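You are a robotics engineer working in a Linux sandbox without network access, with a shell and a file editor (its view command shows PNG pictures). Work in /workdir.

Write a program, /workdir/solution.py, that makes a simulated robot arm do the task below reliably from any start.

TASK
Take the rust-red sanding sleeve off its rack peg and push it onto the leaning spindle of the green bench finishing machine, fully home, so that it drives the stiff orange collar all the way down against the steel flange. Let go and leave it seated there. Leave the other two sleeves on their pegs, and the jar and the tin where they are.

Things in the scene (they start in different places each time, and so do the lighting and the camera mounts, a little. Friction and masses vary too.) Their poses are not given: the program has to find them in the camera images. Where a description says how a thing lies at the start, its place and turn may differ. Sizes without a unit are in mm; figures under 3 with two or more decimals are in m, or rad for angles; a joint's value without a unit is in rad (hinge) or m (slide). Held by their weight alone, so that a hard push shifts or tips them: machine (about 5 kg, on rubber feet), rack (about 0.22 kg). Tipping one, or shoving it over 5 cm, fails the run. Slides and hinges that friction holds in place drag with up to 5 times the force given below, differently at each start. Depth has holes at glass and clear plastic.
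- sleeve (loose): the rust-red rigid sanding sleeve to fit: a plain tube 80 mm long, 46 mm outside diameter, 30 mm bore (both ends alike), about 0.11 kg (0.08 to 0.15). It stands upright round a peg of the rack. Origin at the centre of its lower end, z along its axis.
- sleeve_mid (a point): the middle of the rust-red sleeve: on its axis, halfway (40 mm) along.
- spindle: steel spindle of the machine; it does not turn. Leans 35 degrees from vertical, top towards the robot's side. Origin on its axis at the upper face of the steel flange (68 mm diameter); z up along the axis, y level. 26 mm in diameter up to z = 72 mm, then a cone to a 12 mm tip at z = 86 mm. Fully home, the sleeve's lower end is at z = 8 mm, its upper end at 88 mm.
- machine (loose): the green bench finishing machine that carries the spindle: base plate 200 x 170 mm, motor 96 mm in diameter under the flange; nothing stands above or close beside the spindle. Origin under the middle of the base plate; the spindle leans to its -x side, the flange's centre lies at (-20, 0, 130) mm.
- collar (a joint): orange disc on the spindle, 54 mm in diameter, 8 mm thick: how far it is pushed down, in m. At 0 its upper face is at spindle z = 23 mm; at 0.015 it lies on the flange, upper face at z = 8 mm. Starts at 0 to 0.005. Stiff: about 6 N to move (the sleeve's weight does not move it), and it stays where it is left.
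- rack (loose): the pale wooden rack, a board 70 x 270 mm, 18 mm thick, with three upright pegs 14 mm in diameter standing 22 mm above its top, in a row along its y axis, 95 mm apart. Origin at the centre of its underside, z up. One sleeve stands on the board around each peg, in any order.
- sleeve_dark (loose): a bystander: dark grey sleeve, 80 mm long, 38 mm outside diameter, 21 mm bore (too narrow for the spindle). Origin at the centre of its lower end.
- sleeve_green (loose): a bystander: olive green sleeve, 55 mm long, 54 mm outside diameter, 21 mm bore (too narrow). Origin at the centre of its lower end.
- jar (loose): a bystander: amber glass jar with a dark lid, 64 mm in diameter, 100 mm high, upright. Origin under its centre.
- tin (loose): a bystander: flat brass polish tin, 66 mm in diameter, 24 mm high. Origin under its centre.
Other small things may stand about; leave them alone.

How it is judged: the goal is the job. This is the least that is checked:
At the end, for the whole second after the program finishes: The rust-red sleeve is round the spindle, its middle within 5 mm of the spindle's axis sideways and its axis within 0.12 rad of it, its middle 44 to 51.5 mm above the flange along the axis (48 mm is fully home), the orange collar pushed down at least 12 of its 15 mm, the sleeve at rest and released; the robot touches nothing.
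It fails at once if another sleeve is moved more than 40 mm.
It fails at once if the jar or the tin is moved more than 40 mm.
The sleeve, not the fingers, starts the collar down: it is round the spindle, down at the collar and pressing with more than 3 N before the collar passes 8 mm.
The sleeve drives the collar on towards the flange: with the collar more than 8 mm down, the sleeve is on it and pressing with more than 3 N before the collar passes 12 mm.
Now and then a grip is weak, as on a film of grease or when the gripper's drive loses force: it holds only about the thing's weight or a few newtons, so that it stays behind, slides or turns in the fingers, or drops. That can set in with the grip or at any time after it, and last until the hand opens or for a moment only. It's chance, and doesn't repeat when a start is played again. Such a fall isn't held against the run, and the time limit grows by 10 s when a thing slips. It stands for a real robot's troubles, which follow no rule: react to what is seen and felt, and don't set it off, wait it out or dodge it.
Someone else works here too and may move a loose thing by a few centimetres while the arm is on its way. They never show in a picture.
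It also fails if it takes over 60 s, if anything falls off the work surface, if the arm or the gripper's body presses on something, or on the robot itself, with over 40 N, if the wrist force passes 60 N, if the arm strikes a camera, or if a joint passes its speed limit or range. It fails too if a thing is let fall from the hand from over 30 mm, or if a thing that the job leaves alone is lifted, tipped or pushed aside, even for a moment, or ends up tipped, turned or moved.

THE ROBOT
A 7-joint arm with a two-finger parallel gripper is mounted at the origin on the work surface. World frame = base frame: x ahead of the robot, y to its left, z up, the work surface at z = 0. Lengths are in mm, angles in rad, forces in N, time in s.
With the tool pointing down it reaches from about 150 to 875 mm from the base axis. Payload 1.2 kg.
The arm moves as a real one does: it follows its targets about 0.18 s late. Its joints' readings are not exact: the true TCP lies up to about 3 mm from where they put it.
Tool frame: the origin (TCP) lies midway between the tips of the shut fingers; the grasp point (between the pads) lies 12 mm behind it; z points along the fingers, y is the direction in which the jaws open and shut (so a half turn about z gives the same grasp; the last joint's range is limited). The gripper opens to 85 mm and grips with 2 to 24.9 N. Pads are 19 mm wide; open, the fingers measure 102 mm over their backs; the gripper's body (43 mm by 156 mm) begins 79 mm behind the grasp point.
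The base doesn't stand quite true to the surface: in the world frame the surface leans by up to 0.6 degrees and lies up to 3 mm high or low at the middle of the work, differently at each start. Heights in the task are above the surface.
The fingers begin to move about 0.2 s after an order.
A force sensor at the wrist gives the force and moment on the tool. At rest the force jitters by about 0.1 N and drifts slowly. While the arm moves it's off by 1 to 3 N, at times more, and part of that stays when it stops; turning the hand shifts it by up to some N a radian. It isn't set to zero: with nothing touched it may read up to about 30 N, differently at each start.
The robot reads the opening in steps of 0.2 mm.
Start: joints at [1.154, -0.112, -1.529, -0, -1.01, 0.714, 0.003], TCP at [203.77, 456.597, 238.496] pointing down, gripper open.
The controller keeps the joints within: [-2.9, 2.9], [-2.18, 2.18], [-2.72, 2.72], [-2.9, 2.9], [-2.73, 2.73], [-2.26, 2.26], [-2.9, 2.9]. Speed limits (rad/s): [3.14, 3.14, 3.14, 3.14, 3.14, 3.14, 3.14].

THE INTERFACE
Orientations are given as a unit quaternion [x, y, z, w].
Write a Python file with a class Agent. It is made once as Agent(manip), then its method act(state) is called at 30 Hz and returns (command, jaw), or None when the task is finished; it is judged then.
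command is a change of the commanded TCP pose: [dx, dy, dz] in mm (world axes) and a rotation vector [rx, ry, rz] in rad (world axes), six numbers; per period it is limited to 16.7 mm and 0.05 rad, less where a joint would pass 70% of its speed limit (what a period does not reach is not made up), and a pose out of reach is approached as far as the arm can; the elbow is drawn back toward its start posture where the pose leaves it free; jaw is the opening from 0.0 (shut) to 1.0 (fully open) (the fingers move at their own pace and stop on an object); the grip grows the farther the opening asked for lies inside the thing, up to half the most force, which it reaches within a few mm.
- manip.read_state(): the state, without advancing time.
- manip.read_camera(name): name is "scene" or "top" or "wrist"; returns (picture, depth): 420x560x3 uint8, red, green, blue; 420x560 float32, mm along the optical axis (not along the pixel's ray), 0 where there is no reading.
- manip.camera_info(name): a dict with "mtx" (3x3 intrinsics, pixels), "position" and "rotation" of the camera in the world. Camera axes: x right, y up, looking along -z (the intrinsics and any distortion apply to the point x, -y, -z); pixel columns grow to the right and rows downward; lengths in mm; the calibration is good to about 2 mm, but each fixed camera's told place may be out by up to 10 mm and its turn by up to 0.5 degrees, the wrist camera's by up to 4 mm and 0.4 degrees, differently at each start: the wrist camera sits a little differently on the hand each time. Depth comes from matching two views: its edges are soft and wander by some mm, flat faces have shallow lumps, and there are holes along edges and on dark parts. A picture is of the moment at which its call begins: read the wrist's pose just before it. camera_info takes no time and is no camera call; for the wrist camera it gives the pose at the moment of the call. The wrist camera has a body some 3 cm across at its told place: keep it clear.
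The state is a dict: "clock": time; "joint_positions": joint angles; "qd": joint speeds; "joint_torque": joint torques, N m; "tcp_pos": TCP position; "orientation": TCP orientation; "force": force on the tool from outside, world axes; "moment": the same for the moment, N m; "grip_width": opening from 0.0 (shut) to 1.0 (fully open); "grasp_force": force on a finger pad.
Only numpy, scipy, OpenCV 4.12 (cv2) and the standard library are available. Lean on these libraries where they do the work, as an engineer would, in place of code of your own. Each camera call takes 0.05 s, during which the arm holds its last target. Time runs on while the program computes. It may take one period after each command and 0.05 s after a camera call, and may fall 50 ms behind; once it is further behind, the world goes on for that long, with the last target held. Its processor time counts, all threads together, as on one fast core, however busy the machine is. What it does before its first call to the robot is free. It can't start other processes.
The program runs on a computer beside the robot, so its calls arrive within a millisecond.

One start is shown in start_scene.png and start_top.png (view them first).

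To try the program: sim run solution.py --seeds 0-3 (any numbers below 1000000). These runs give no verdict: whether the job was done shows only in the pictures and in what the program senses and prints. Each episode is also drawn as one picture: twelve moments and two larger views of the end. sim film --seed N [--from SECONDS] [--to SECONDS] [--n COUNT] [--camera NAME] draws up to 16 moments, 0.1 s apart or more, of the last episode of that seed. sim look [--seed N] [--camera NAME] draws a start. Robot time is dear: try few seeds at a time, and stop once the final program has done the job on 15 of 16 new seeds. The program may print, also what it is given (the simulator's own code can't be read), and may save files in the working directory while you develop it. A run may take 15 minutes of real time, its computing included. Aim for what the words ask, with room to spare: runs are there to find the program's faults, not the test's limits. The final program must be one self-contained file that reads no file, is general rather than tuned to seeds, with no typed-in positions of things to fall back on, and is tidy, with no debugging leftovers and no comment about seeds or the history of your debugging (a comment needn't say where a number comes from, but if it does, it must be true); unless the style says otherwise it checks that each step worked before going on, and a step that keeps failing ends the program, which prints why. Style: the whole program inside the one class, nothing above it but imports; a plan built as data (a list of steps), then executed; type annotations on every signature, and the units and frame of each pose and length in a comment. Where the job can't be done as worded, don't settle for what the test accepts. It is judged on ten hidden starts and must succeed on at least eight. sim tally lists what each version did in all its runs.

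View /workdir/start_scene.png

View /workdir/start_top.png

```bash
cd /workdir; ls -la; sim --help; sim run --help; sim look --help; sim film --help; python3 -c "import scipy,numpy,sys;print(scipy.__version__,numpy.__version__,sys.version)"; nproc
```

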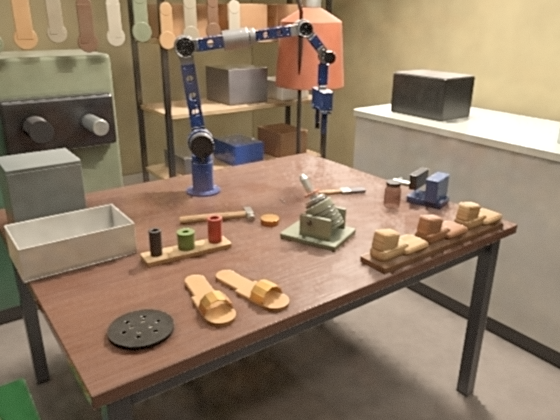

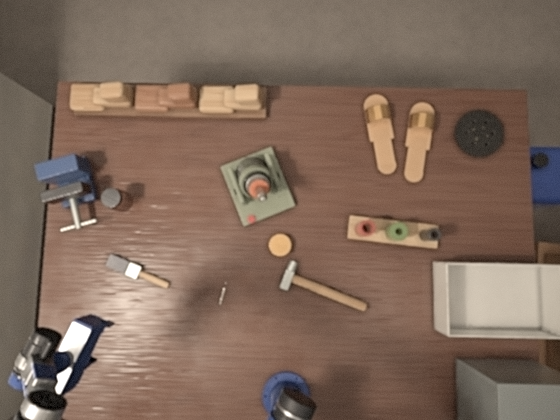

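```text
total 656
drwxr-xr-x  3 agent agent   4096 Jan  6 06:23 .
drwxr-xr-x 23 root  root    4096 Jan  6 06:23 ..
drwxr-xr-x  2 agent agent   4096 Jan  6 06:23 pics
-rw-r--r--  1 agent agent 335516 Jan  1  1970 start_scene.png
-rw-r--r--  1 agent agent 320891 Jan  1  1970 start_top.png
usage: sim [-h] {run,look,film,tally} ...

positional arguments:
  {run,look,film,tally}

options:
  -h, --help            show this help message and exit
usage: sim run [-h] [--seeds SEEDS] [--film] program

positional arguments:
  program

options:
  -h, --help     show this help message and exit
  --seeds SEEDS
  --film
usage: sim look [-h] [--seed SEED] [--camera CAMERA]

options:
  -h, --help       show this help message and exit
  --seed SEED
  --camera CAMERA
usage: sim film [-h] [--seed SEED] [--from START] [--to STOP] [--n N]
                [--camera CAMERA]

options:
  -h, --help       show this help message and exit
  --seed SEED
  --from START
  --to STOP
  --n N
  --camera CAMERA
1.16.1 2.3.5 3.13.15 (main, Aug  5 2026, 12:25:43) [GCC 15.3.0]
4
```

```bash
cd /workdir; for s in 1 2 3 4 5 6; do sim look --seed $s --camera top; done; sim look --seed 1 --camera wrist; ls pics
cat > probe.py <<'E'
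import numpy as np, pickle, time
class Agent:
    def __init__(s, m):
        s.m=m
    def act(s, st):
        d={'st':st}
        for c in ('top','scene','wrist'):
            d[c]=(s.m.camera_info(c),)+tuple(s.m.read_camera(c))
            print(c,d[c][0])
        print(st)
        pickle.dump(d,open('/workdir/d_%d.pkl'%(time.time()*10),'wb'))
        return None
E
sim run probe.py --seeds 0-5; ls
```

```text
picture: /workdir/pics/look_1.png
picture: /workdir/pics/look_2.png
picture: /workdir/pics/look_3.png
picture: /workdir/pics/look_4.png
picture: /workdir/pics/look_5.png
picture: /workdir/pics/look_6.png
picture: /workdir/pics/look_7.png
look_1.png
look_2.png
look_3.png
look_4.png
look_5.png
look_6.png
look_7.png
seed 0: ran (1.45 s)
  peaks (forces smoothed over 0.04 s; joint_speed as a share of its limit): {'wrist_N': 0.19, 'joint_speed': 0.01}
  printed:
    top {'mtx': array([[412.19794738,   0.        , 278.74659741],
           [  0.        , 412.19794738, 203.10607793],
           [  0.        ,   0.        ,   1.        ]]), 'position': array([ 431.0623672 ,    3.62860031, 1245.50572785]), 'rotation': array([-0.03926003,  0.03691858,  0.70973843, -0.7024009 ])}
    scene {'mtx': array([[511.45732905,   0.        , 282.12412503],
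           [  0.        , 511.45732905, 206.3671189 ],
           [  0.        ,   0.        ,   1.        ]]), 'position': array([1775.67529072, -924.00725979,  704.79825087]), 'rotation': array([0.51086728, 0.24893273, 0.36720686, 0.73634654])}
    wrist {'mtx': array([[314.79437475,   0.        , 273.02104558],
           [  0.        , 314.79437475, 208.67267319],
           [  0.        ,   0.        ,   1.        ]]), 'position': array([233.53552026, 527.51422531, 384.56140902]), 'rotation': array([-0.14696008,  0.03270102, -0.20411454,  0.96730069])}
    {'clock': 0.0, 'joint_positions': array([ 1.15703607, -0.10785769, -1.53381345,  0.00289656, -1.01559714,
            0.7111157 ,  0.00355966]), 'qd': array([-0.00171999,  0.00116452, -0.00411707,  0.00134223, -0.00885706,
            0.00713002, -0.00010433]), 'joint_torque': array([ -0.05702547, -12.93578489,  15.28851021,  -0.28902371,
             1.25097178,   0.04925198,   0.02964424]), 'tcp_pos': array([200.19103277, 455.06303696, 233.81225706]), 'orientation': array([-0.5454656 ,  0.83811369, -0.00183877, -0.00541646]), 'force': array([  4.74855771,   9.20285036, -15.41962975]), 'moment': array([ 0.40948271, -0.05201646,  0.09175196]), 'grasp_force': 0.0, 'grip_width': 1.000543606712361}
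seed 1: ran (1.45 s)
  peaks (forces smoothed over 0.04 s; joint_speed as a share of its limit): {'wrist_N': 0.27, 'joint_speed': 0.01}
  printed:
    top {'mtx': array([[412.19794738,   0.        , 278.74659741],
           [  0.        , 412.19794738, 203.10607793],
           [  0.        ,   0.        ,   1.        ]]), 'position': array([ 418.84118462,   23.33507171, 1261.71197704]), 'rotation': array([-0.04003963,  0.03727979,  0.71315791, -0.69886539])}
    scene {'mtx': array([[511.45732905,   0.        , 282.12412503],
           [  0.        , 511.45732905, 206.3671189 ],
           [  0.        ,   0.        ,   1.        ]]), 'position': array([1785.53673944, -939.95352901,  655.50416047]), 'rotation': array([0.51887051, 0.25180108, 0.36061076, 0.73302762])}
    wrist {'mtx': array([[314.79437475,   0.        , 273.02104558],
           [  0.        , 314.79437475, 208.67267319],
           [  0.        ,   0.        ,   1.        ]]), 'position': array([233.41148732, 527.49546219, 384.50614868]), 'rotation': array([-0.14710834,  0.03280614, -0.20392241,  0.96731512])}
    {'clock': 0.0, 'joint_positions': array([ 1.15711303, -0.10782747, -1.53380133,  0.00307977, -1.01554035,
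            0.71115599,  0.0032614 ]), 'qd': array([-0.00265421,  0.00199179, -0.00069022, -0.00297288,  0.00342901,
            0.01157744,  0.00079751]), 'joint_torque': array([ -0.13710186, -12.76113254,  15.29556377,  -0.31644428,
             1.29590617,   0.03678003,   0.02912917]), 'tcp_pos': array([200.0932992 , 455.12319375, 233.80823484]), 'orientation': array([-0.54563423,  0.83800375, -0.00176286, -0.00546699]), 'force': array([ 1.39148753, -8.71907153, -3.97469568]), 'moment': array([ 0.0143581 , -0.06320691,  0.11526282]), 'grasp_force': 0.0, 'grip_width': 1.000543606712361}
seed 2: ran (1.45 s)
  peaks (forces smoothed over 0.04 s; joint_speed as a share of its limit): {'wrist_N': 0.17, 'joint_speed': 0.0}
  printed:
    top {'mtx': array([[412.19794738,   0.        , 278.74659741],
           [  0.        , 412.19794738, 203.10607793],
           [  0.        ,   0.        ,   1.        ]]), 'position': array([ 421.09581302,   28.87360033, 1269.82608435]), 'rotation': array([ 0.03490295, -0.04739008, -0.70059091,  0.71113173])}
    scene {'mtx': array([[511.45732905,   0.        , 282.12412503],
           [  0.        , 511.45732905, 206.3671189 ],
           [  0.        ,   0.        ,   1.        ]]), 'position': array([1792.36424456, -915.45559017,  684.50855865]), 'rotation': array([0.50617181, 0.25870107, 0.36335305, 0.73813171])}
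    wrist {'mtx': array([[314.79437475,   0.        , 273.02104558],
           [  0.        , 314.79437475, 208.67267319],
           [  0.        ,   0.        ,   1.        ]]), 'position': array([234.97436569, 526.85841715, 384.52616349]), 'rotation': array([-0.14696412,  0.03290939, -0.20541422,  0.96701785])}
    {'clock': 0.0, 'joint_positions': array([ 1.15431085, -0.10784907, -1.53383924,  0.00289581, -1.01567513,
            0.71117556,  0.00348855]), 'qd': array([ 0.00110416,  0.00240366, -0.00175522,  0.00012581, -0.008153  ,
            0.00273198,  0.00054859]), 'joint_torque': array([-3.91353649e-02, -1.29648838e+01,  1.52583846e+01, -2.90157410e-01,
            1.25349993e+00,  5.72461424e-02, -5.11301525e-03]), 'tcp_pos': array([201.40725105, 454.46260797, 233.78785279]), 'orientation': array([-0.54435265,  0.83883641, -0.00187864, -0.00549092]), 'force': array([ -0.35435682,  -3.36713202, -13.21826565]), 'moment': array([-0.07052481, -0.17143835,  0.04329568]), 'grasp_force': 0.0, 'grip_width': 1.000543606712361}
seed 3: ran (1.45 s)
  peaks (forces smoothed over 0.04 s; joint_speed as a share of its limit): {'wrist_N': 0.18, 'joint_speed': 0.01}
  printed:
    top {'mtx': array([[412.19794738,   0.        , 278.74659741],
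           [  0.        , 412.19794738, 203.10607793],
           [  0.        ,   0.        ,   1.        ]]), 'position': array([ 423.30080941,   17.48437117, 1267.10949411]), 'rotation': array([ 0.03618748, -0.02934556, -0.69810482,  0.71447811])}
    scene {'mtx': array([[511.45732905,   0.        , 282.12412503],
           [  0.        , 511.45732905, 206.3671189 ],
           [  0.        ,   0.        ,   1.        ]]), 'position': array([1787.20974023, -927.22509096,  698.24447916]), 'rotation': array([0.50320104, 0.25031645, 0.36978996, 0.73985524])}
    wrist {'mtx': array([[314.79437475,   0.        , 273.02104558],
           [  0.        , 314.79437475, 208.67267319],
           [  0.        ,   0.        ,   1.        ]]), 'position': array([236.62553285, 526.10807768, 384.53630358]), 'rotation': array([-0.14692299,  0.0331231 , -0.20686153,  0.96670823])}
    {'clock': 0.0, 'joint_positions': array([ 1.1511475 , -0.10785274, -1.53384681,  0.0028842 , -1.01567517,
            0.71115459,  0.00332095]), 'qd': array([ 7.39680259e-04,  3.01216740e-03, -3.81710195e-03,  5.66268688e-04,
           -8.57356565e-03,  1.68264852e-03,  1.94313552e-05]), 'joint_torque': array([  0.12631893, -12.93884217,  15.27356022,  -0.28193397,
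             1.25663413,   0.07482871,   0.0358889 ]), 'tcp_pos': array([202.84971607, 453.82459302, 233.7855607 ]), 'orientation': array([-0.54309485,  0.83965137, -0.00186965, -0.00548377]), 'force': array([ 4.32729552, -0.04469417,  0.35080243]), 'moment': array([-0.00700415, -0.05875547,  0.0213372 ]), 'grasp_force': 0.0, 'grip_width': 1.000543606712361}
seed 4: ran (1.45 s)
  peaks (forces smoothed over 0.04 s; joint_speed as a share of its limit): {'wrist_N': 0.24, 'joint_speed': 0.01}
  printed:
    top {'mtx': array([[412.19794738,   0.        , 278.74659741],
           [  0.        , 412.19794738, 203.10607793],
           [  0.        ,   0.        ,   1.        ]]), 'position': array([ 417.70090265,   11.19102926, 1266.1709997 ]), 'rotation': array([ 0.04534564, -0.03555492, -0.70293078,  0.70892027])}
    scene {'mtx': array([[511.45732905,   0.        , 282.12412503],
           [  0.        , 511.45732905, 206.3671189 ],
           [  0.        ,   0.        ,   1.        ]]), 'position': array([1795.31926851, -900.13268424,  691.28043291]), 'rotation': array([0.50981084, 0.26362996, 0.36274653, 0.73417103])}
    wrist {'mtx': array([[314.79437475,   0.        , 273.02104558],
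           [  0.        , 314.79437475, 208.67267319],
           [  0.        ,   0.        ,   1.        ]]), 'position': array([234.20868865, 527.13640287, 384.50576175]), 'rotation': array([-0.14741095,  0.03140199, -0.20447787,  0.96719839])}
    {'clock': 0.0, 'joint_positions': array([ 1.15705981e+00, -1.07826318e-01, -1.53381183e+00,  6.52501990e-05,
           -1.01554858e+00,  7.11144756e-01,  3.46050516e-03]), 'qd': array([-0.00038316,  0.0010839 , -0.00261635,  0.00279903,  0.00296876,
            0.00914877, -0.00045929]), 'joint_torque': array([-8.82645419e-02, -1.28211130e+01,  1.52667824e+01, -5.30205144e-01,
            1.26355058e+00,  6.94163315e-02, -1.29141581e-02]), 'tcp_pos': array([201.25194212, 454.60945956, 233.80889198]), 'orientation': array([-0.54533988,  0.83819669, -0.00301196, -0.00465347]), 'force': array([-10.7387098 ,  -0.87333458,  -3.26257065]), 'moment': array([-0.04632698,  0.30817789,  0.13640877]), 'grasp_force': 0.0, 'grip_width': 1.000543606712361}
seed 5: ran (1.45 s)
  peaks (forces smoothed over 0.04 s; joint_speed as a share of its limit): {'wrist_N': 0.07, 'joint_speed': 0.0}
  printed:
    top {'mtx': array([[412.19794738,   0.        , 278.74659741],
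           [  0.        , 412.19794738, 203.10607793],
           [  0.        ,   0.        ,   1.        ]]), 'position': array([ 420.65484411,   22.43284763, 1250.47808061]), 'rotation': array([-0.03337251,  0.04016353,  0.71260826, -0.69961606])}
    scene {'mtx': array([[511.45732905,   0.        , 282.12412503],
           [  0.        , 511.45732905, 206.3671189 ],
           [  0.        ,   0.        ,   1.        ]]), 'position': array([1783.91525861, -935.64939807,  682.50222851]), 'rotation': array([0.5165854 , 0.2461544 , 0.37151456, 0.73111181])}
    wrist {'mtx': array([[314.79437475,   0.        , 273.02104558],
           [  0.        , 314.79437475, 208.67267319],
           [  0.        ,   0.        ,   1.        ]]), 'position': array([233.84838092, 528.19775055, 387.26021263]), 'rotation': array([-0.14493537,  0.03227393, -0.20420299,  0.96760181])}
    {'clock': 0.0, 'joint_positions': array([ 1.15704541, -0.1079244 , -1.52945908,  0.00286896, -1.01562907,
            0.71113919,  0.00356942]), 'qd': array([-0.00188563, -0.00207715,  0.00163822, -0.0009227 , -0.00298508,
           -0.00033955, -0.00057864]), 'joint_torque': array([ -0.04298929, -12.94219154,  18.03995643,  -0.33602568,
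             1.23415631,   0.04061173,   0.04275833]), 'tcp_pos': array([200.77759312, 456.38214869, 236.18299148]), 'orientation': array([-5.45471650e-01,  8.38121359e-01, -6.53850622e-04, -3.58322922e-03]), 'force': array([  2.13757856, -10.83591363,  -2.10730308]), 'moment': array([-0.68581433, -0.0447588 , -0.43986545]), 'grasp_force': 0.0, 'grip_width': 1.000543606712361}
6 run
d_17992167025.pkl
d_17992167028.pkl
d_17992167034.pkl
d_17992167048.pkl
d_17992167126.pkl
d_17992167127.pkl
pics
probe.py
start_scene.png
start_top.png
```

```bash
cd /workdir; mkdir -p dev; mv d_*.pkl dev/; cat > dev/v.py <<'E'
import pickle,glob,cv2,numpy as np
fs=sorted(glob.glob('dev/d_*.pkl'))
ims=[];ds=[]
for f in fs:
    d=pickle.load(open(f,'rb'))
    ims.append(d['top'][1][...,::-1]); 
cv2.imwrite('dev/a.png',np.vstack([np.hstack(ims[:3]),np.hstack(ims[3:])]))
def col(z,a,b):
    c=cv2.applyColorMap(np.uint8(np.clip((z-a)/(b-a),0,1)*255),cv2.COLORMAP_TURBO); c[z==0]=0; return c
d=pickle.load(open(fs[0],'rb'))
cv2.imwrite('dev/b.png',np.vstack([np.hstack([d[c][1][...,::-1] for c in ('top','scene','wrist')]),np.hstack([col(d['top'][2],1000,1350),col(d['scene'][2],1000,2500),col(d['wrist'][2],50,500)])]))
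E
python3 dev/v.py
```

View /workdir/dev/a.png

View /workdir/dev/b.png

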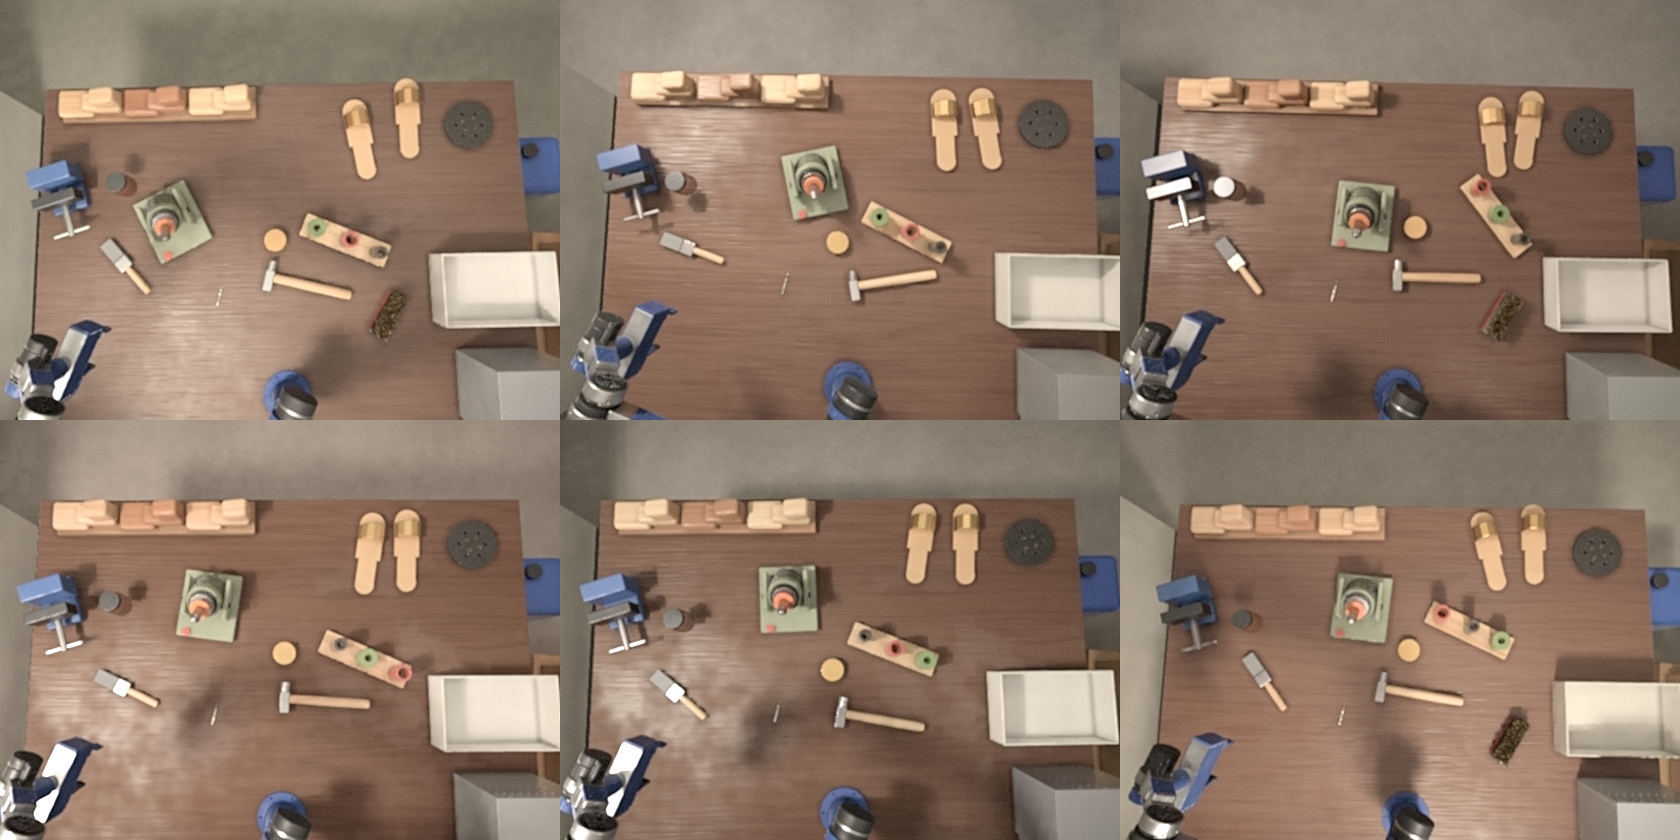

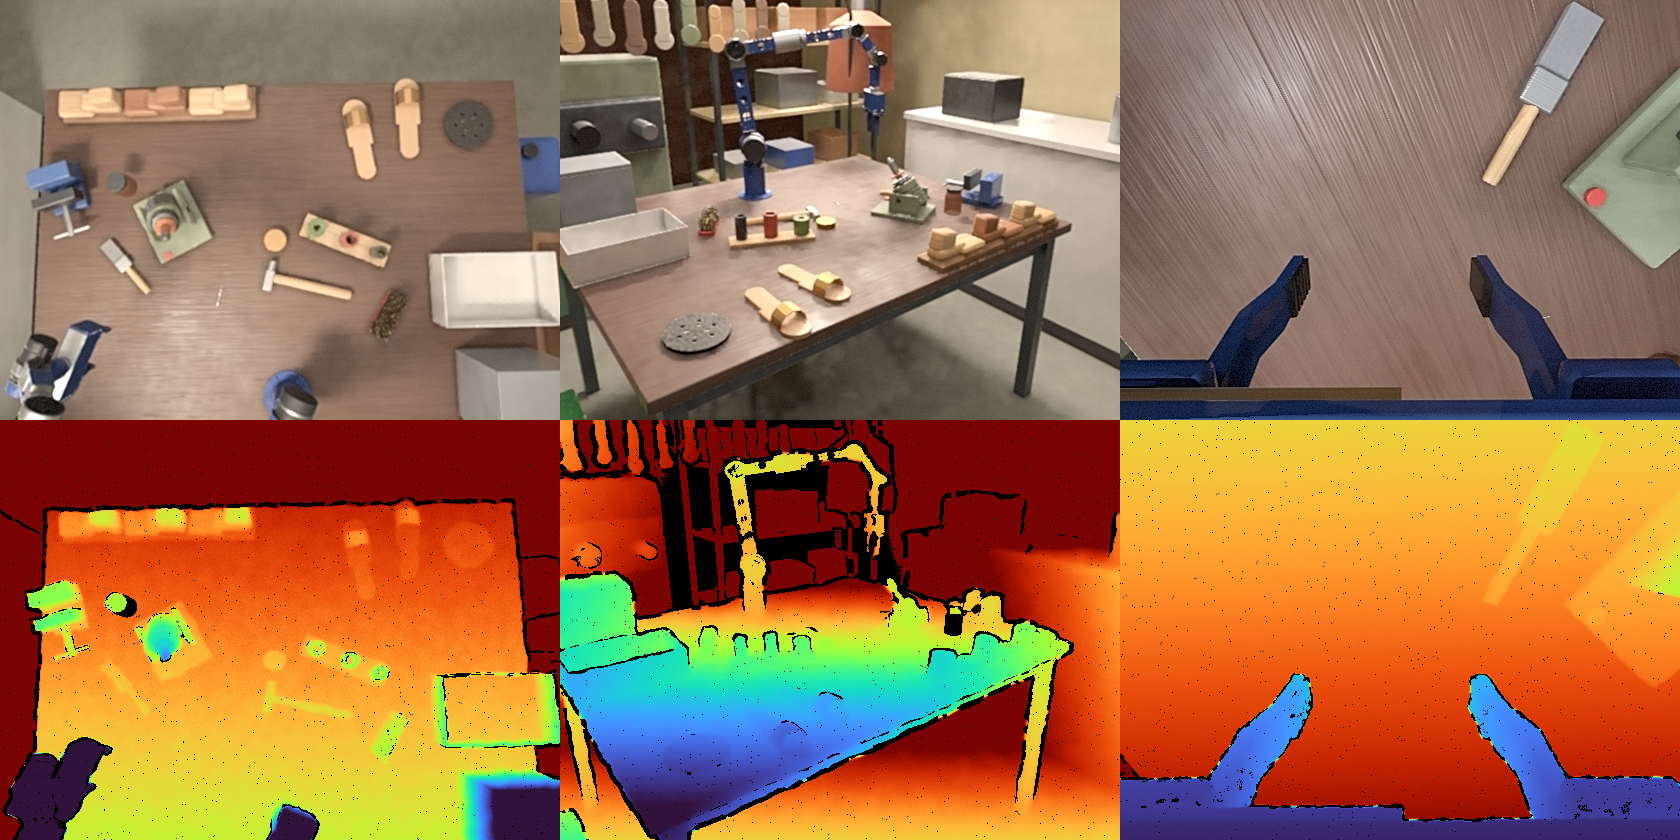

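```bash
cd /workdir; cat > dev/u.py <<'E'
import pickle,glob,cv2,numpy as np
from scipy.spatial.transform import Rotation as Rot
def cloud(info,z):
    K=info['mtx'];v,u=np.mgrid[:420,:560]
    p=np.stack([(u-K[0,2])/K[0,0]*z,-(v-K[1,2])/K[1,1]*z,-z],-1)
    return p@Rot.from_quat(info['rotation']).as_matrix().T+info['position']
def col(z,a,b):
    c=cv2.applyColorMap(np.uint8(np.clip((z-a)/(b-a),0,1)*255),cv2.COLORMAP_TURBO); c[z==0]=0; return c
E
cat > dev/v.py <<'E'
from u import *
import matplotlib
E
python3 dev/v.py; cat > dev/v.py <<'E'
from u import *
fs=sorted(glob.glob('dev/d_*.pkl'))
rows=[]
for f in fs:
    d=pickle.load(open(f,'rb'))
    info,im,z=d['top'];P=cloud(info,z);hsv=cv2.cvtColor(im,cv2.COLOR_RGB2HSV)
    h=hsv[...,0].astype(int);h=np.where(h>90,h-180,h)
    m=(z>0)&(P[...,2]>50)&(P[...,2]<220)&(hsv[...,1]>100)&(h<14)&(h>-10)
    n,l,s,c=cv2.connectedComponentsWithStats(m.astype(np.uint8))
    print(f, 'table',np.median(P[280:340,200:260,2]))
    for i in range(1,n):
        if s[i,4]>12: print('  ',s[i,4],np.median(P[l==i],0).round(),np.percentile(h[l==i],[10,50,90]),np.percentile(hsv[l==i][:,1],[10,50,90]),np.median(hsv[l==i][:,2]))
    rows.append(np.vstack([cv2.resize(im[130:290,120:420,::-1],None,fx=2,fy=2),cv2.resize(col(P[130:290,120:420,2]*(z[130:290,120:420]>0),-10,220),None,fx=2,fy=2,interpolation=0)]))
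    info,im,z=d['wrist'];P=cloud(info,z);st=d['st'];R=Rot.from_quat(st['orientation']).as_matrix()
    T=(P-st['tcp_pos'])@R
    print('  cam',((info['position']-st['tcp_pos'])@R).round(2),Rot.from_matrix(R.T@Rot.from_quat(info['rotation']).as_matrix()).as_euler('xyz',degrees=True).round(2))
    for zz in (-5,-15,-25,-35,-45,-55,-65,-75,-85):
      o=[]
      for sg in (1,-1):
        m=(z>0)&(abs(T[...,2]-zz)<2)&(T[...,1]*sg>0)
        if m.sum()>5:o.append((np.percentile(T[m][:,0],[5,50,95]).round(1),np.percentile(T[m][:,1]*sg,[3,97]).round(1)))
      if f==fs[0] or zz==-15: print('    ',zz,o)
cv2.imwrite('dev/a.png',np.vstack([np.hstack(rows[:3]),np.hstack(rows[3:])]))
E
python3 dev/v.py
```

View /workdir/dev/a.png

```text
dev/d_17992167025.pkl table 3.978168128274433
   657 [866. 346.  91.] [11. 11. 12.] [103. 109. 119.] 214.0
   17 [877. 506.  60.] [13. 13. 13.] [109. 111. 113.] 174.0
   245 [485. 329. 157.] [ 9. 10. 11.] [105.4 119.  137. ] 188.0
   152 [ 440. -176.   82.] [6.  7.  9.9] [105.  110.  132.9] 202.0
  cam [ -77.99   -0.74 -151.57] [ 1.633e+02 -3.000e-02 -9.002e+01]
     -5 [(array([-8.2, -6.3, 19. ]), array([43. , 64.4])), (array([-8.5, -6.4, 13.7]), array([40.9, 66.6]))]
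     -15 [(array([-8.1, -5.2, 12.2]), array([42.8, 64.6])), (array([-8.5, -4.2, 10.8]), array([40.8, 51.6]))]
     -25 [(array([-8.6, -4.1,  9.8]), array([42.8, 52.6])), (array([-8.6, -5. , 13.9]), array([40.9, 54.8]))]
     -35 [(array([-8.1, -3.4, 11.8]), array([45.3, 57.1])), (array([-8.4, -4. , 12.7]), array([44. , 60.4]))]
     -45 [(array([-8.4, -3.4,  9.1]), array([46.7, 59.2])), (array([-8.6, -3.1,  8.2]), array([45.4, 53.2]))]
     -55 [(array([-8.5, -5. ,  8.3]), array([48.9, 55.3])), (array([-8.6, -5.1,  9.2]), array([47.4, 58.8]))]
     -65 [(array([-8.6, -5.9,  7.7]), array([47.6, 55.6])), (array([-8.7, -6.2,  7.4]), array([46. , 53.8]))]
     -75 [(array([-8.8, -7.6,  1.3]), array([44.2, 53.4])), (array([-9. , -7.4,  4.4]), array([45. , 68.3]))]
     -85 [(array([-18.1, -17.1,  -7.8]), array([25.3, 67.6])), (array([-18.2, -17.1,  -5.8]), array([41.1, 71.3]))]
dev/d_17992167028.pkl table 2.177072922469847
   81 [883. 485.  77.] [13. 13. 13.] [110. 115. 120.] 151.0
   365 [858. 307.  78.] [12. 12. 13.] [105. 121. 134.] 121.0
   31 [592. 579.  98.] [ 7. 10. 11.] [102. 115. 133.] 49.0
   283 [579. 101. 155.] [ 9.  9. 10.] [105. 117. 132.] 193.0
   43 [552. 665.  98.] [ 9. 10. 11.] [104.4 115.  133. ] 71.0
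   179 [ 457. -175.   85.] [6.  7.  9.2] [108. 115. 128.] 191.0
  cam [ -78.08   -0.74 -151.64] [ 1.6332e+02 -2.0000e-02 -9.0030e+01]
     -15 [(array([-9.9, -5.4, 11.2]), array([40.4, 59.9])), (array([-10.4,  -6.8,  18.1]), array([43.6, 64. ]))]
dev/d_17992167034.pkl table 7.065939662945198
   180 [880. 496.  83.] [13. 13. 13.] [112. 118. 131.] 135.0
   1105 [885. 384.  65.] [12. 12. 12.] [102. 109. 136.] 192.0
   13 [880.  94.  57.] [13. 13. 13.] [102.2 106.  110. ] 130.0
   226 [ 610. -230.   86.] [ 5.  7. 10.] [110. 123. 147.] 172.0
   32 [595. 591.  97.] [ 5.  8. 10.] [104.4 124.  172.1] 31.0
   46 [562. 670. 109.] [ 9.5 10.  11. ] [108.5 143.5 175. ] 50.0
   338 [503. 114. 158.] [10. 10. 11.] [110.7 125.  147. ] 157.0
  cam [ -78.09   -0.74 -151.63] [ 1.6332e+02 -3.0000e-02 -9.0030e+01]
     -15 [(array([-7.1, -2.6, 17.6]), array([39.6, 51.7])), (array([-6.9, -5.2,  9. ]), array([44.3, 61.1]))]
dev/d_17992167048.pkl table 10.415506504090786
   1236 [885. 381.  65.] [11. 11. 12.] [104. 109. 118.] 213.0
   147 [889. 490.  84.] [12. 13. 13.] [102.6 107.  117.4] 161.0
   58 [884.  93.  82.] [13. 13. 13.] [101. 105. 108.] 158.0
   16 [609. 454. 105.] [10.  10.  10.5] [103.  113.5 124. ] 79.0
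   242 [591. 210. 166.] [10. 10. 12.] [104.  115.5 140. ] 192.5
   19 [601. 588. 109.] [ 7.   9.  10.2] [102. 115. 137.] 37.0
   238 [ 413. -325.   87.] [5. 6. 9.] [104. 113. 139.] 207.0
  cam [ -78.07   -0.72 -151.63] [ 1.6332e+02 -3.0000e-02 -9.0030e+01]
     -15 [(array([-8.3, -6.7,  6.4]), array([38.6, 49.1])), (array([-8.1, -3.6, 16. ]), array([44.7, 60.7]))]
dev/d_17992167126.pkl table -3.172983868069309
   534 [878. 331.  80.] [12. 12. 13.] [102. 106. 114.] 175.0
   303 [602. 155. 151.] [ 8.  9. 10.] [106. 120. 146.] 179.0
   22 [553. 679.  91.] [10.  11.  11.9] [106.  108.  117.9] 68.0
   160 [ 467. -149.   76.] [ 6.  7. 10.] [104. 112. 127.] 198.5
  cam [ -78.04   -0.73 -151.61] [ 1.6331e+02 -3.0000e-02 -9.0020e+01]
     -15 [(array([-12.7, -10.3,   7.2]), array([39.1, 54.1])), (array([-12.5,  -8. ,   8.4]), array([44.9, 66.7]))]
dev/d_17992167127.pkl table 3.2472019191925483
   686 [866. 335.  82.] [12. 12. 12.] [103. 107. 114.] 199.0
   206 [585. 146. 156.] [8. 9. 9.] [104. 118. 144.] 193.0
   13 [589. 586. 100.] [ 9. 10. 11.] [102.2 113.  130.4] 37.0
   184 [583. -93.  80.] [ 6.  7. 10.] [105.3 113.  131. ] 208.0
   19 [553. 455.  94.] [10.  11.  11.2] [102. 109. 120.] 85.0
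   20 [549. 679.  85.] [10.  10.  11.1] [102.8 107.  118.5] 57.0
   15 [ 51. -56. 204.] [11. 12. 12.] [113.2 128.  154.6] 39.0
  cam [ -77.98   -0.74 -151.57] [ 1.633e+02 -2.000e-02 -9.002e+01]
     -15 [(array([-10.3,  -8.7,   5.9]), array([40. , 51.4])), (array([-10.9,  -6.5,  15.5]), array([43.7, 67. ]))]
Traceback (most recent call last):
  File "/workdir/dev/v.py", line 2, in <module>
    import matplotlib
ModuleNotFoundError: No module named 'matplotlib'
```

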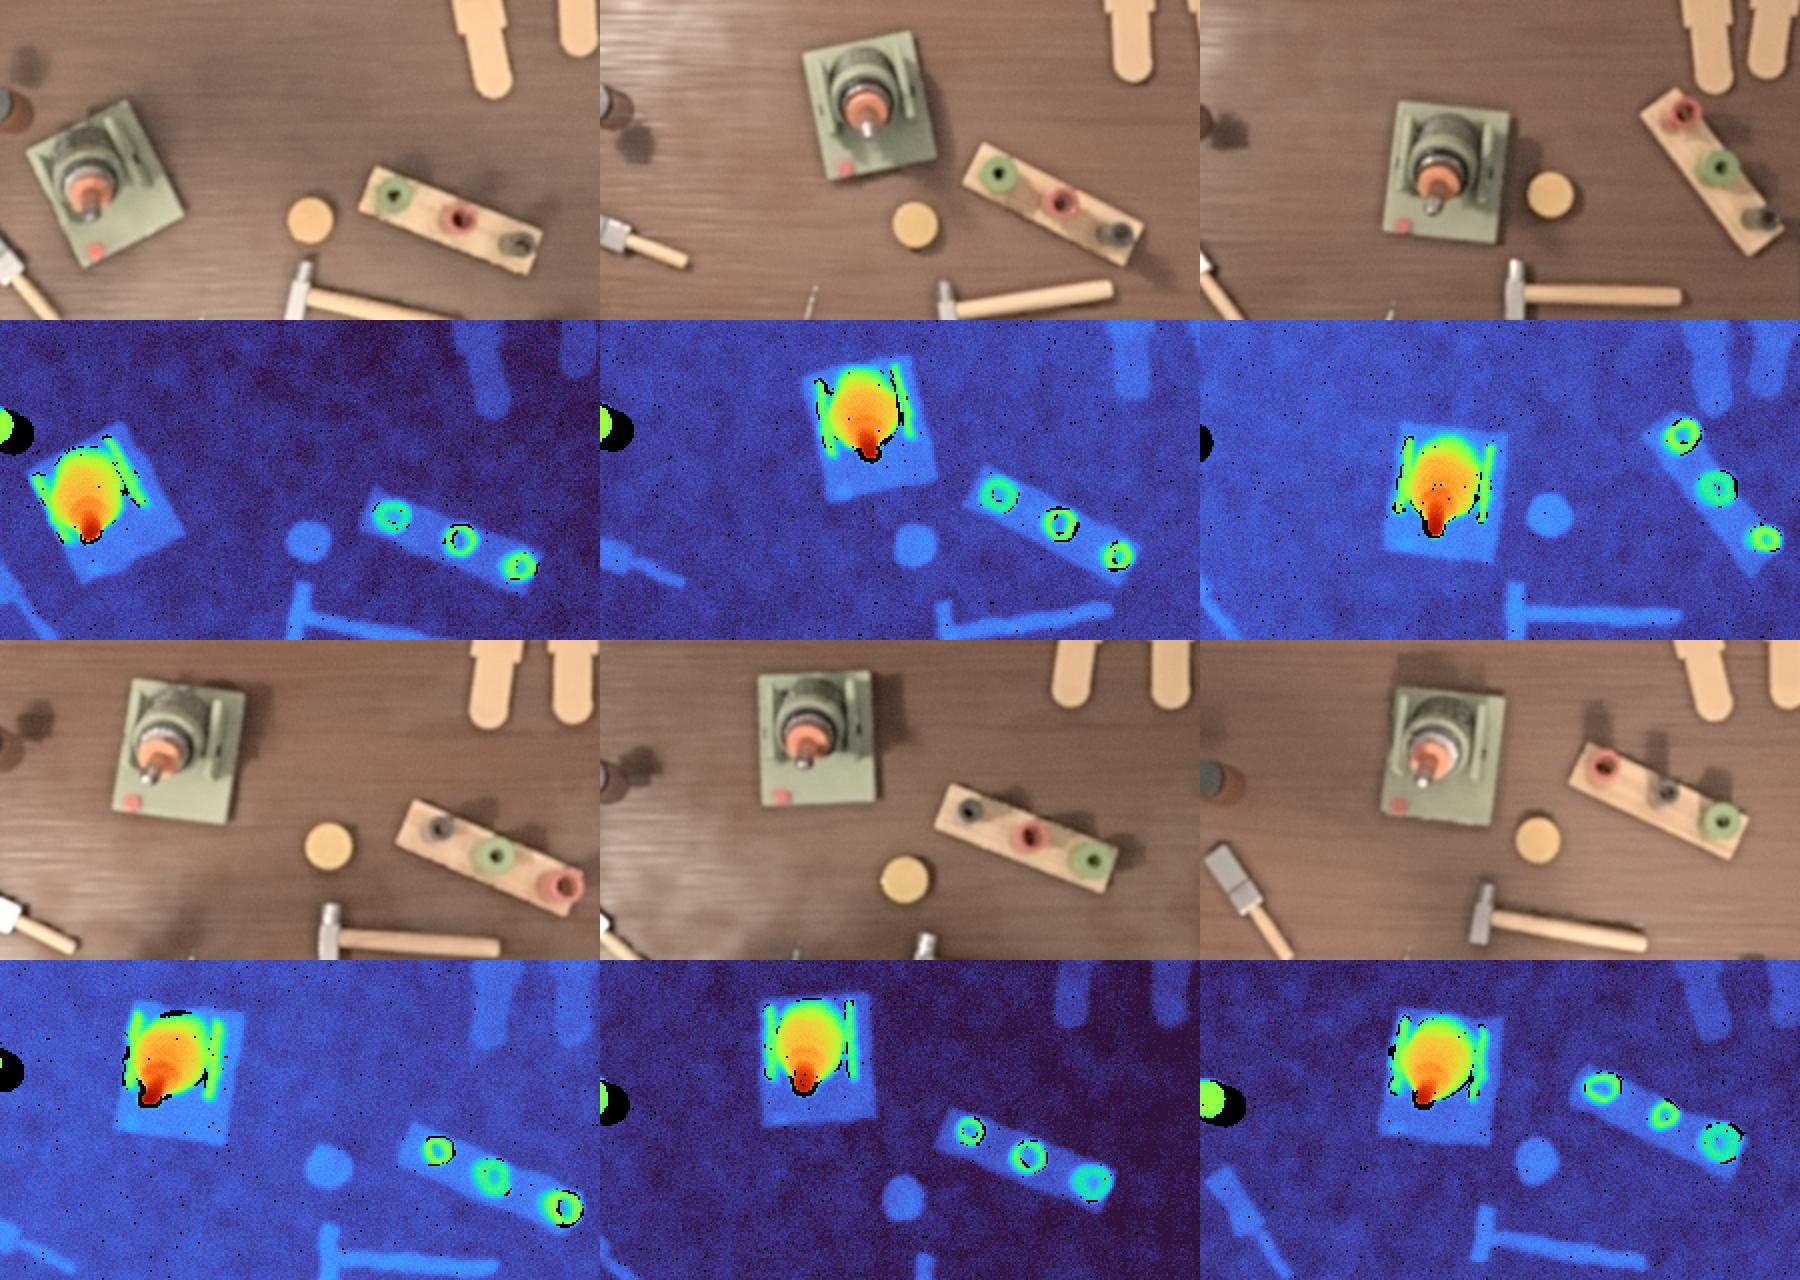

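```bash
cd /workdir; cat > probe.py <<'E'
import numpy as np, pickle, time, cv2
from scipy.spatial.transform import Rotation as Rot
def cloud(info,z):
    K=info['mtx'];v,u=np.mgrid[:420,:560]
    p=np.stack([(u-K[0,2])/K[0,0]*z,-(v-K[1,2])/K[1,1]*z,-z],-1)
    return p@Rot.from_quat(info['rotation']).as_matrix().T+info['position']
def frame(z,cam):
    z=np.array(z,float);x=-np.array(cam,float);x-=z*(x@z);x/=np.linalg.norm(x)
    return Rot.from_matrix(np.c_[x,np.cross(z,x),z])
class Agent:
    def __init__(s, m):
        s.m=m;s.g=None;s.jaw=1.;s.log=[];s.shots={}
    def act(s, st):
        s.st=st
        if s.g is None:
            s.p=st['tcp_pos'].copy();s.R=Rot.from_quat(st['orientation']);s.g=s.run()
        s.log.append((st,s.p.copy(),s.R.as_quat()))
        c=next(s.g,None)
        if c is None:
            pickle.dump((s.log,s.shots),open('/workdir/dev/p_%d.pkl'%s.id,'wb'));return None
        return c,s.jaw
    def wait(s,t):
        for i in range(int(t*30)): yield np.zeros(6)
    def move(s,p,R,v=300,w=1.):
        p0=s.p.copy();R0=s.R;rv=(R*R0.inv()).as_rotvec()
        n=int(30*max(.4,1.5*np.linalg.norm(p-p0)/v,1.5*np.linalg.norm(rv)/w));l=0
        for i in range(1,n+1):
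            t=i/n;k=t*t*(3-2*t);s.p=p0+k*(p-p0);s.R=Rot.from_rotvec(rv*k)*R0
            yield np.r_[(p-p0)*(k-l),rv*(k-l)];l=k
    def shot(s,n):
        yield from s.wait(.7)
        st=s.m.read_state();i=s.m.camera_info('wrist');s.shots[n]=(st,i)+tuple(s.m.read_camera('wrist'))
        print(n,round(st['clock'],1),(st['tcp_pos']-s.p).round(1),(Rot.from_quat(st['orientation'])*s.R.inv()).as_rotvec().round(3),st['joint_positions'].round(2),st['force'].round(1),round(st['grip_width']*85,1),round(st['grasp_force'],1))
    def run(s):
        i=s.m.camera_info('top');im,z=s.m.read_camera('top');P=cloud(i,z);hsv=cv2.cvtColor(im,cv2.COLOR_RGB2HSV)
        s.shots['top']=(s.st,i,im,z)
        h=hsv[...,0].astype(int);h=np.where(h>90,h-180,h)
        def big(m):
            n,l,t,c=cv2.connectedComponentsWithStats(m.astype(np.uint8));return P[l==1+np.argmax(t[1:,4])]
        ok=(z>0)&(P[...,0]<800)&(P[...,0]>250)&(abs(P[...,1])<500)
        red=big(ok&(hsv[...,1]>100)&(h<9)&(h>-10)&(P[...,2]>50)&(P[...,2]<115));sl=red.mean(0)
        c=big(ok&(hsv[...,1]>100)&(h<14)&(P[...,2]>125)&(P[...,2]<190)).mean(0)
        s.id=int(c[0])*1000+int(abs(c[1]))
        g=big(ok&(h>22)&(hsv[...,1]>30)&(P[...,2]>-5))
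        (cx,cy),(a,b),an=cv2.minAreaRect(g[:,:2].astype(np.float32));an=np.radians(an+(90 if b>a else 0));e=np.array([np.cos(an),np.sin(an),0]);e*=np.sign(e[0])
        print(sl,c,a,b,e)
        up=np.array([0,0,1.]);ax=-e*np.sin(.611)+up*np.cos(.611);u=e*np.cos(.611)+up*np.sin(.611)
        yield from s.shot('start')
        yield from s.move(c+ax*150,frame(-ax,e));yield from s.shot('m1')
        yield from s.move(c+ax*150-u*60,frame(-ax,e));yield from s.shot('m2')
        yield from s.move(c+up*110-e*60,frame(-up,e));yield from s.shot('m3')
        d=np.array([.4,.9,0]);Rg=frame(-up,d)
        yield from s.move(np.r_[sl[:2],260],Rg)
        yield from s.move(np.r_[sl[:2],150],Rg);yield from s.shot('r1')
        st,i,im,z=s.shots['r1'];P=cloud(i,z);hsv=cv2.cvtColor(im,cv2.COLOR_RGB2HSV)
        h=hsv[...,0].astype(int);h=np.where(h>90,h-180,h)
        q=P[(z>0)&(hsv[...,1]>100)&(h<9)&(h>-10)&(P[...,2]>60)&(P[...,2]<115)&(np.linalg.norm(P[...,:2]-sl[:2],axis=-1)<50)]
        top=np.percentile(q[:,2],85);q=q[q[:,2]>top-3];ce=(np.percentile(q,3,axis=0)+np.percentile(q,97,axis=0))/2;print(ce,top)
        b=s.p-st['tcp_pos']
        yield from s.move(np.r_[ce[:2],150]+b,Rg)
        yield from s.move(np.r_[ce[:2],top-45]+b,Rg,150);yield from s.shot('g0')
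        s.jaw=0.;yield from s.wait(.6);yield from s.shot('g1')
        yield from s.move(s.p+up*50,Rg,150);yield from s.shot('g2')
        yield from s.move(np.r_[s.p[:2],290],Rg)
        yield from s.move(c+ax*150-u*50,frame(-ax,e));yield from s.shot('h1')
        yield from s.move(c+ax*125,frame(-ax,e));yield from s.shot('h2')
        for k in range(40): s.p+=u*.1; yield np.r_[u*.1,0,0,0]
        for k in range(40): s.p-=u*.1; yield np.r_[-u*.1,0,0,0]
        yy=np.cross(ax,u)
        for k in range(40): s.p+=yy*.1; yield np.r_[yy*.1,0,0,0]
        for k in range(40): s.p-=yy*.1; yield np.r_[-yy*.1,0,0,0]
E
sim run probe.py --seeds 0-2; ls dev pics
```

```text
seed 0: ran (27.55 s)
  peaks (forces smoothed over 0.04 s; joint_speed as a share of its limit): {'wrist_N': 1.85, 'joint_speed': 0.59}
  printed:
    [ 412.79860101 -330.07051805   84.89965777] [592.13871232 212.45030436 164.95346999] 166.41688537597656 194.64425659179688 [ 0.98839475 -0.15190728 -0.        ]
    start 0.8 [ 0.  0. -0.] [ 0. -0.  0.] [ 1.16 -0.11 -1.53  0.   -1.02  0.71  0.  ] [  4.7   9.1 -15.3] 85.0 0.0
    m1 3.6 [3.4 1.6 4.6] [-0.002 -0.011 -0.004] [ 0.77 -0.36 -1.79 -0.5  -0.91  0.43  0.95] [  5.1   8.1 -15.3] 85.0 0.0
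    m2 4.8 [3.5 2.  4.8] [-0.003 -0.011 -0.003] [ 0.88 -0.44 -1.91 -0.54 -0.95  0.41  1.07] [  5.4   8.1 -14.9] 85.0 0.0
    m3 6.4 [2.1 3.7 4.7] [-0.004 -0.01   0.001] [ 0.41  0.08 -1.27 -0.01 -0.95  0.83  0.56] [  5.2   8.4 -15.6] 85.0 0.0
    r1 10.5 [3.8 1.6 5. ] [ 0.009 -0.008 -0.002] [-0.67 -0.02 -1.6   0.01 -0.93  0.62 -1.82] [  4.8   9.2 -15.3] 85.0 0.0
    [ 412.42472632 -339.7801324   101.59585985] 102.45453257380281
    g0 12.6 [3.6 1.4 4.8] [ 0.009 -0.007 -0.003] [-0.7   0.06 -1.72  0.01 -0.86  0.5  -1.85] [  4.7   9.5 -15.5] 85.0 0.0
    g1 13.9 [3.2 1.7 4.7] [ 0.01  -0.006 -0.003] [-0.7   0.06 -1.72  0.01 -0.86  0.5  -1.85] [  4.5   9.2 -15.4] 44.9 12.4
    g2 15.2 [3.5 1.6 4.5] [ 0.009 -0.007 -0.003] [-0.7   0.02 -1.66  0.01 -0.9   0.56 -1.85] [  4.5   9.4 -16.4] 44.9 12.4
    h1 19.7 [3.5 1.5 4.7] [-0.002 -0.011 -0.005] [ 0.86 -0.44 -1.9  -0.53 -0.92  0.43  1.05] [  5.4   8.3 -15.5] 44.9 12.4
    h2 20.9 [3.2 2.4 4.8] [-0.002 -0.011 -0.002] [ 0.74 -0.34 -1.81 -0.49 -0.87  0.41  0.94] [  5.7   8.2 -15.7] 44.9 12.4
seed 1: ran (25.85 s)
  peaks (forces smoothed over 0.04 s; joint_speed as a share of its limit): {'wrist_N': 2.2, 'joint_speed': 0.45}
  printed:
    [ 441.3313181  -174.96621965   79.72357285] [486.38347743 331.89514475 157.6772438 ] 196.0502166748047 166.5821533203125 [0.89149641 0.45302776 0.        ]
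    start 0.8 [-0.  -0.1 -0. ] [-0.  0. -0.] [ 1.16 -0.11 -1.53  0.   -1.02  0.71  0.  ] [ 1.4 -8.7 -4.2] 85.0 0.0
    m1 2.9 [3.5 1.7 4.6] [ 0.005 -0.01  -0.004] [ 0.76 -0.62 -1.95 -0.18 -0.93  0.29  0.31] [ 0.5 -8.8 -4.4] 85.0 0.0
    m2 4.0 [3.4 2.  4.8] [ 0.004 -0.01  -0.003] [ 0.83 -0.77 -2.09 -0.22 -0.98  0.25  0.37] [ 0.7 -8.9 -4.5] 85.0 0.0
    m3 5.7 [2.5 2.9 4.8] [ 0.002 -0.011  0.001] [ 0.62 -0.04 -1.4  -0.   -0.99  0.78  0.15] [ 0.9 -9.3 -4. ] 85.0 0.0
    r1 9.3 [3.8 1.4 5. ] [ 0.009 -0.008 -0.003] [-0.38 -0.15 -1.73  0.01 -0.98  0.58 -1.53] [ 1.4 -8.8 -4. ] 85.0 0.0
    [ 447.92221631 -188.09891477  100.60721507] 101.41493621409244
    g0 11.4 [3.7 1.2 4.8] [ 0.009 -0.008 -0.004] [-0.4  -0.07 -1.85  0.01 -0.89  0.46 -1.56] [ 1.7 -8.9 -4. ] 85.0 0.0
    g1 12.8 [4.1 1.4 4.7] [ 0.008 -0.008 -0.003] [-0.4  -0.07 -1.85  0.01 -0.89  0.46 -1.56] [ 1.6 -9.2 -3.8] 46.6 12.4
    g2 14.0 [3.3 1.8 4.5] [ 0.009 -0.006 -0.003] [-0.4  -0.11 -1.78  0.01 -0.94  0.53 -1.55] [ 1.5 -8.8 -5.4] 46.6 12.4
    h1 18.0 [3.3 1.7 4.6] [ 0.004 -0.01  -0.004] [ 0.82 -0.74 -2.07 -0.21 -0.98  0.25  0.36] [ 0.6 -9.  -5.5] 44.9 12.5
    h2 19.2 [3.3 1.7 4.6] [ 0.005 -0.01  -0.004] [ 0.75 -0.59 -1.97 -0.18 -0.9   0.25  0.3 ] [ 0.5 -9.7 -5.6] 44.9 12.5
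seed 2: ran (25.95 s)
  peaks (forces smoothed over 0.04 s; joint_speed as a share of its limit): {'wrist_N': 2.03, 'joint_speed': 0.66}
  printed:
    [ 612.46049393 -231.8469954    84.98806687] [504.72935227 115.34444051 158.20440649] 163.4481964111328 194.2908935546875 [ 0.99652097 -0.08334245 -0.        ]
    start 0.8 [0. 0. 0.] [ 0. -0. -0.] [ 1.15 -0.11 -1.53  0.   -1.02  0.71  0.  ] [ -0.1  -3.5 -13.2] 85.0 0.0
    m1 3.5 [2.3 2.4 4.7] [-0.003 -0.011 -0.002] [ 0.69 -0.76 -2.02 -0.43 -1.06  0.36  0.74] [ -0.4  -3.6 -13.3] 85.0 0.0
    m2 4.7 [2.3 2.  5.2] [-0.003 -0.012 -0.001] [ 0.88 -0.89 -2.15 -0.5  -1.13  0.38  0.9 ] [ -0.5  -3.5 -12.9] 85.0 0.0
    m3 6.3 [1.9 4.  4.4] [-0.004 -0.011  0.004] [ 0.28 -0.2  -1.54 -0.01 -1.07  0.72  0.36] [ -0.4  -3.6 -13.4] 85.0 0.0
    r1 9.6 [2.5 2.2 5.1] [ 0.009 -0.008  0.   ] [-0.36  0.29 -1.28  0.01 -0.83  0.73 -1.51] [ -0.3  -3.5 -13.3] 85.0 0.0
    [ 605.15345677 -237.60097495   95.64241917] 96.43840005846707
    g0 11.7 [2.7 2.3 4.9] [ 0.009 -0.008  0.   ] [-0.38  0.34 -1.42  0.01 -0.77  0.6  -1.53] [ -0.4  -3.4 -13.1] 85.0 0.0
    g1 13.0 [2.2 2.2 4.5] [ 0.009 -0.007 -0.001] [-0.38  0.34 -1.42  0.01 -0.77  0.6  -1.53] [ -0.3  -3.5 -12.3] 45.5 12.5
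    g2 14.3 [2.2 2.3 4.5] [ 0.01  -0.006 -0.   ] [-0.38  0.31 -1.37  0.01 -0.81  0.66 -1.53] [ -0.3  -3.3 -14.5] 45.5 12.4
    h1 18.1 [2.2 1.8 4.8] [-0.002 -0.011 -0.003] [ 0.84 -0.88 -2.14 -0.49 -1.09  0.4   0.87] [ -0.4  -3.5 -14.3] 45.5 12.4
    h2 19.3 [2.3 1.9 4.6] [-0.004 -0.011 -0.002] [ 0.65 -0.74 -2.06 -0.41 -1.02  0.34  0.73] [ -0.8  -3.6 -14.4] 45.5 12.5
seed 0 drawn, picture: /workdir/pics/film_9_0.png
seed 1 drawn, picture: /workdir/pics/film_9_1.png
seed 2 drawn, picture: /workdir/pics/film_9_2.png
3 run
dev:
a.png
b.png
d_17992167025.pkl
d_17992167028.pkl
d_17992167034.pkl
d_17992167048.pkl
d_17992167126.pkl
d_17992167127.pkl
p_486331.pkl
p_504115.pkl
p_592212.pkl
u.py
v.py

pics:
film_9_0.png
film_9_1.png
film_9_2.png
look_1.png
look_2.png
look_3.png
look_4.png
look_5.png
look_6.png
look_7.png
```

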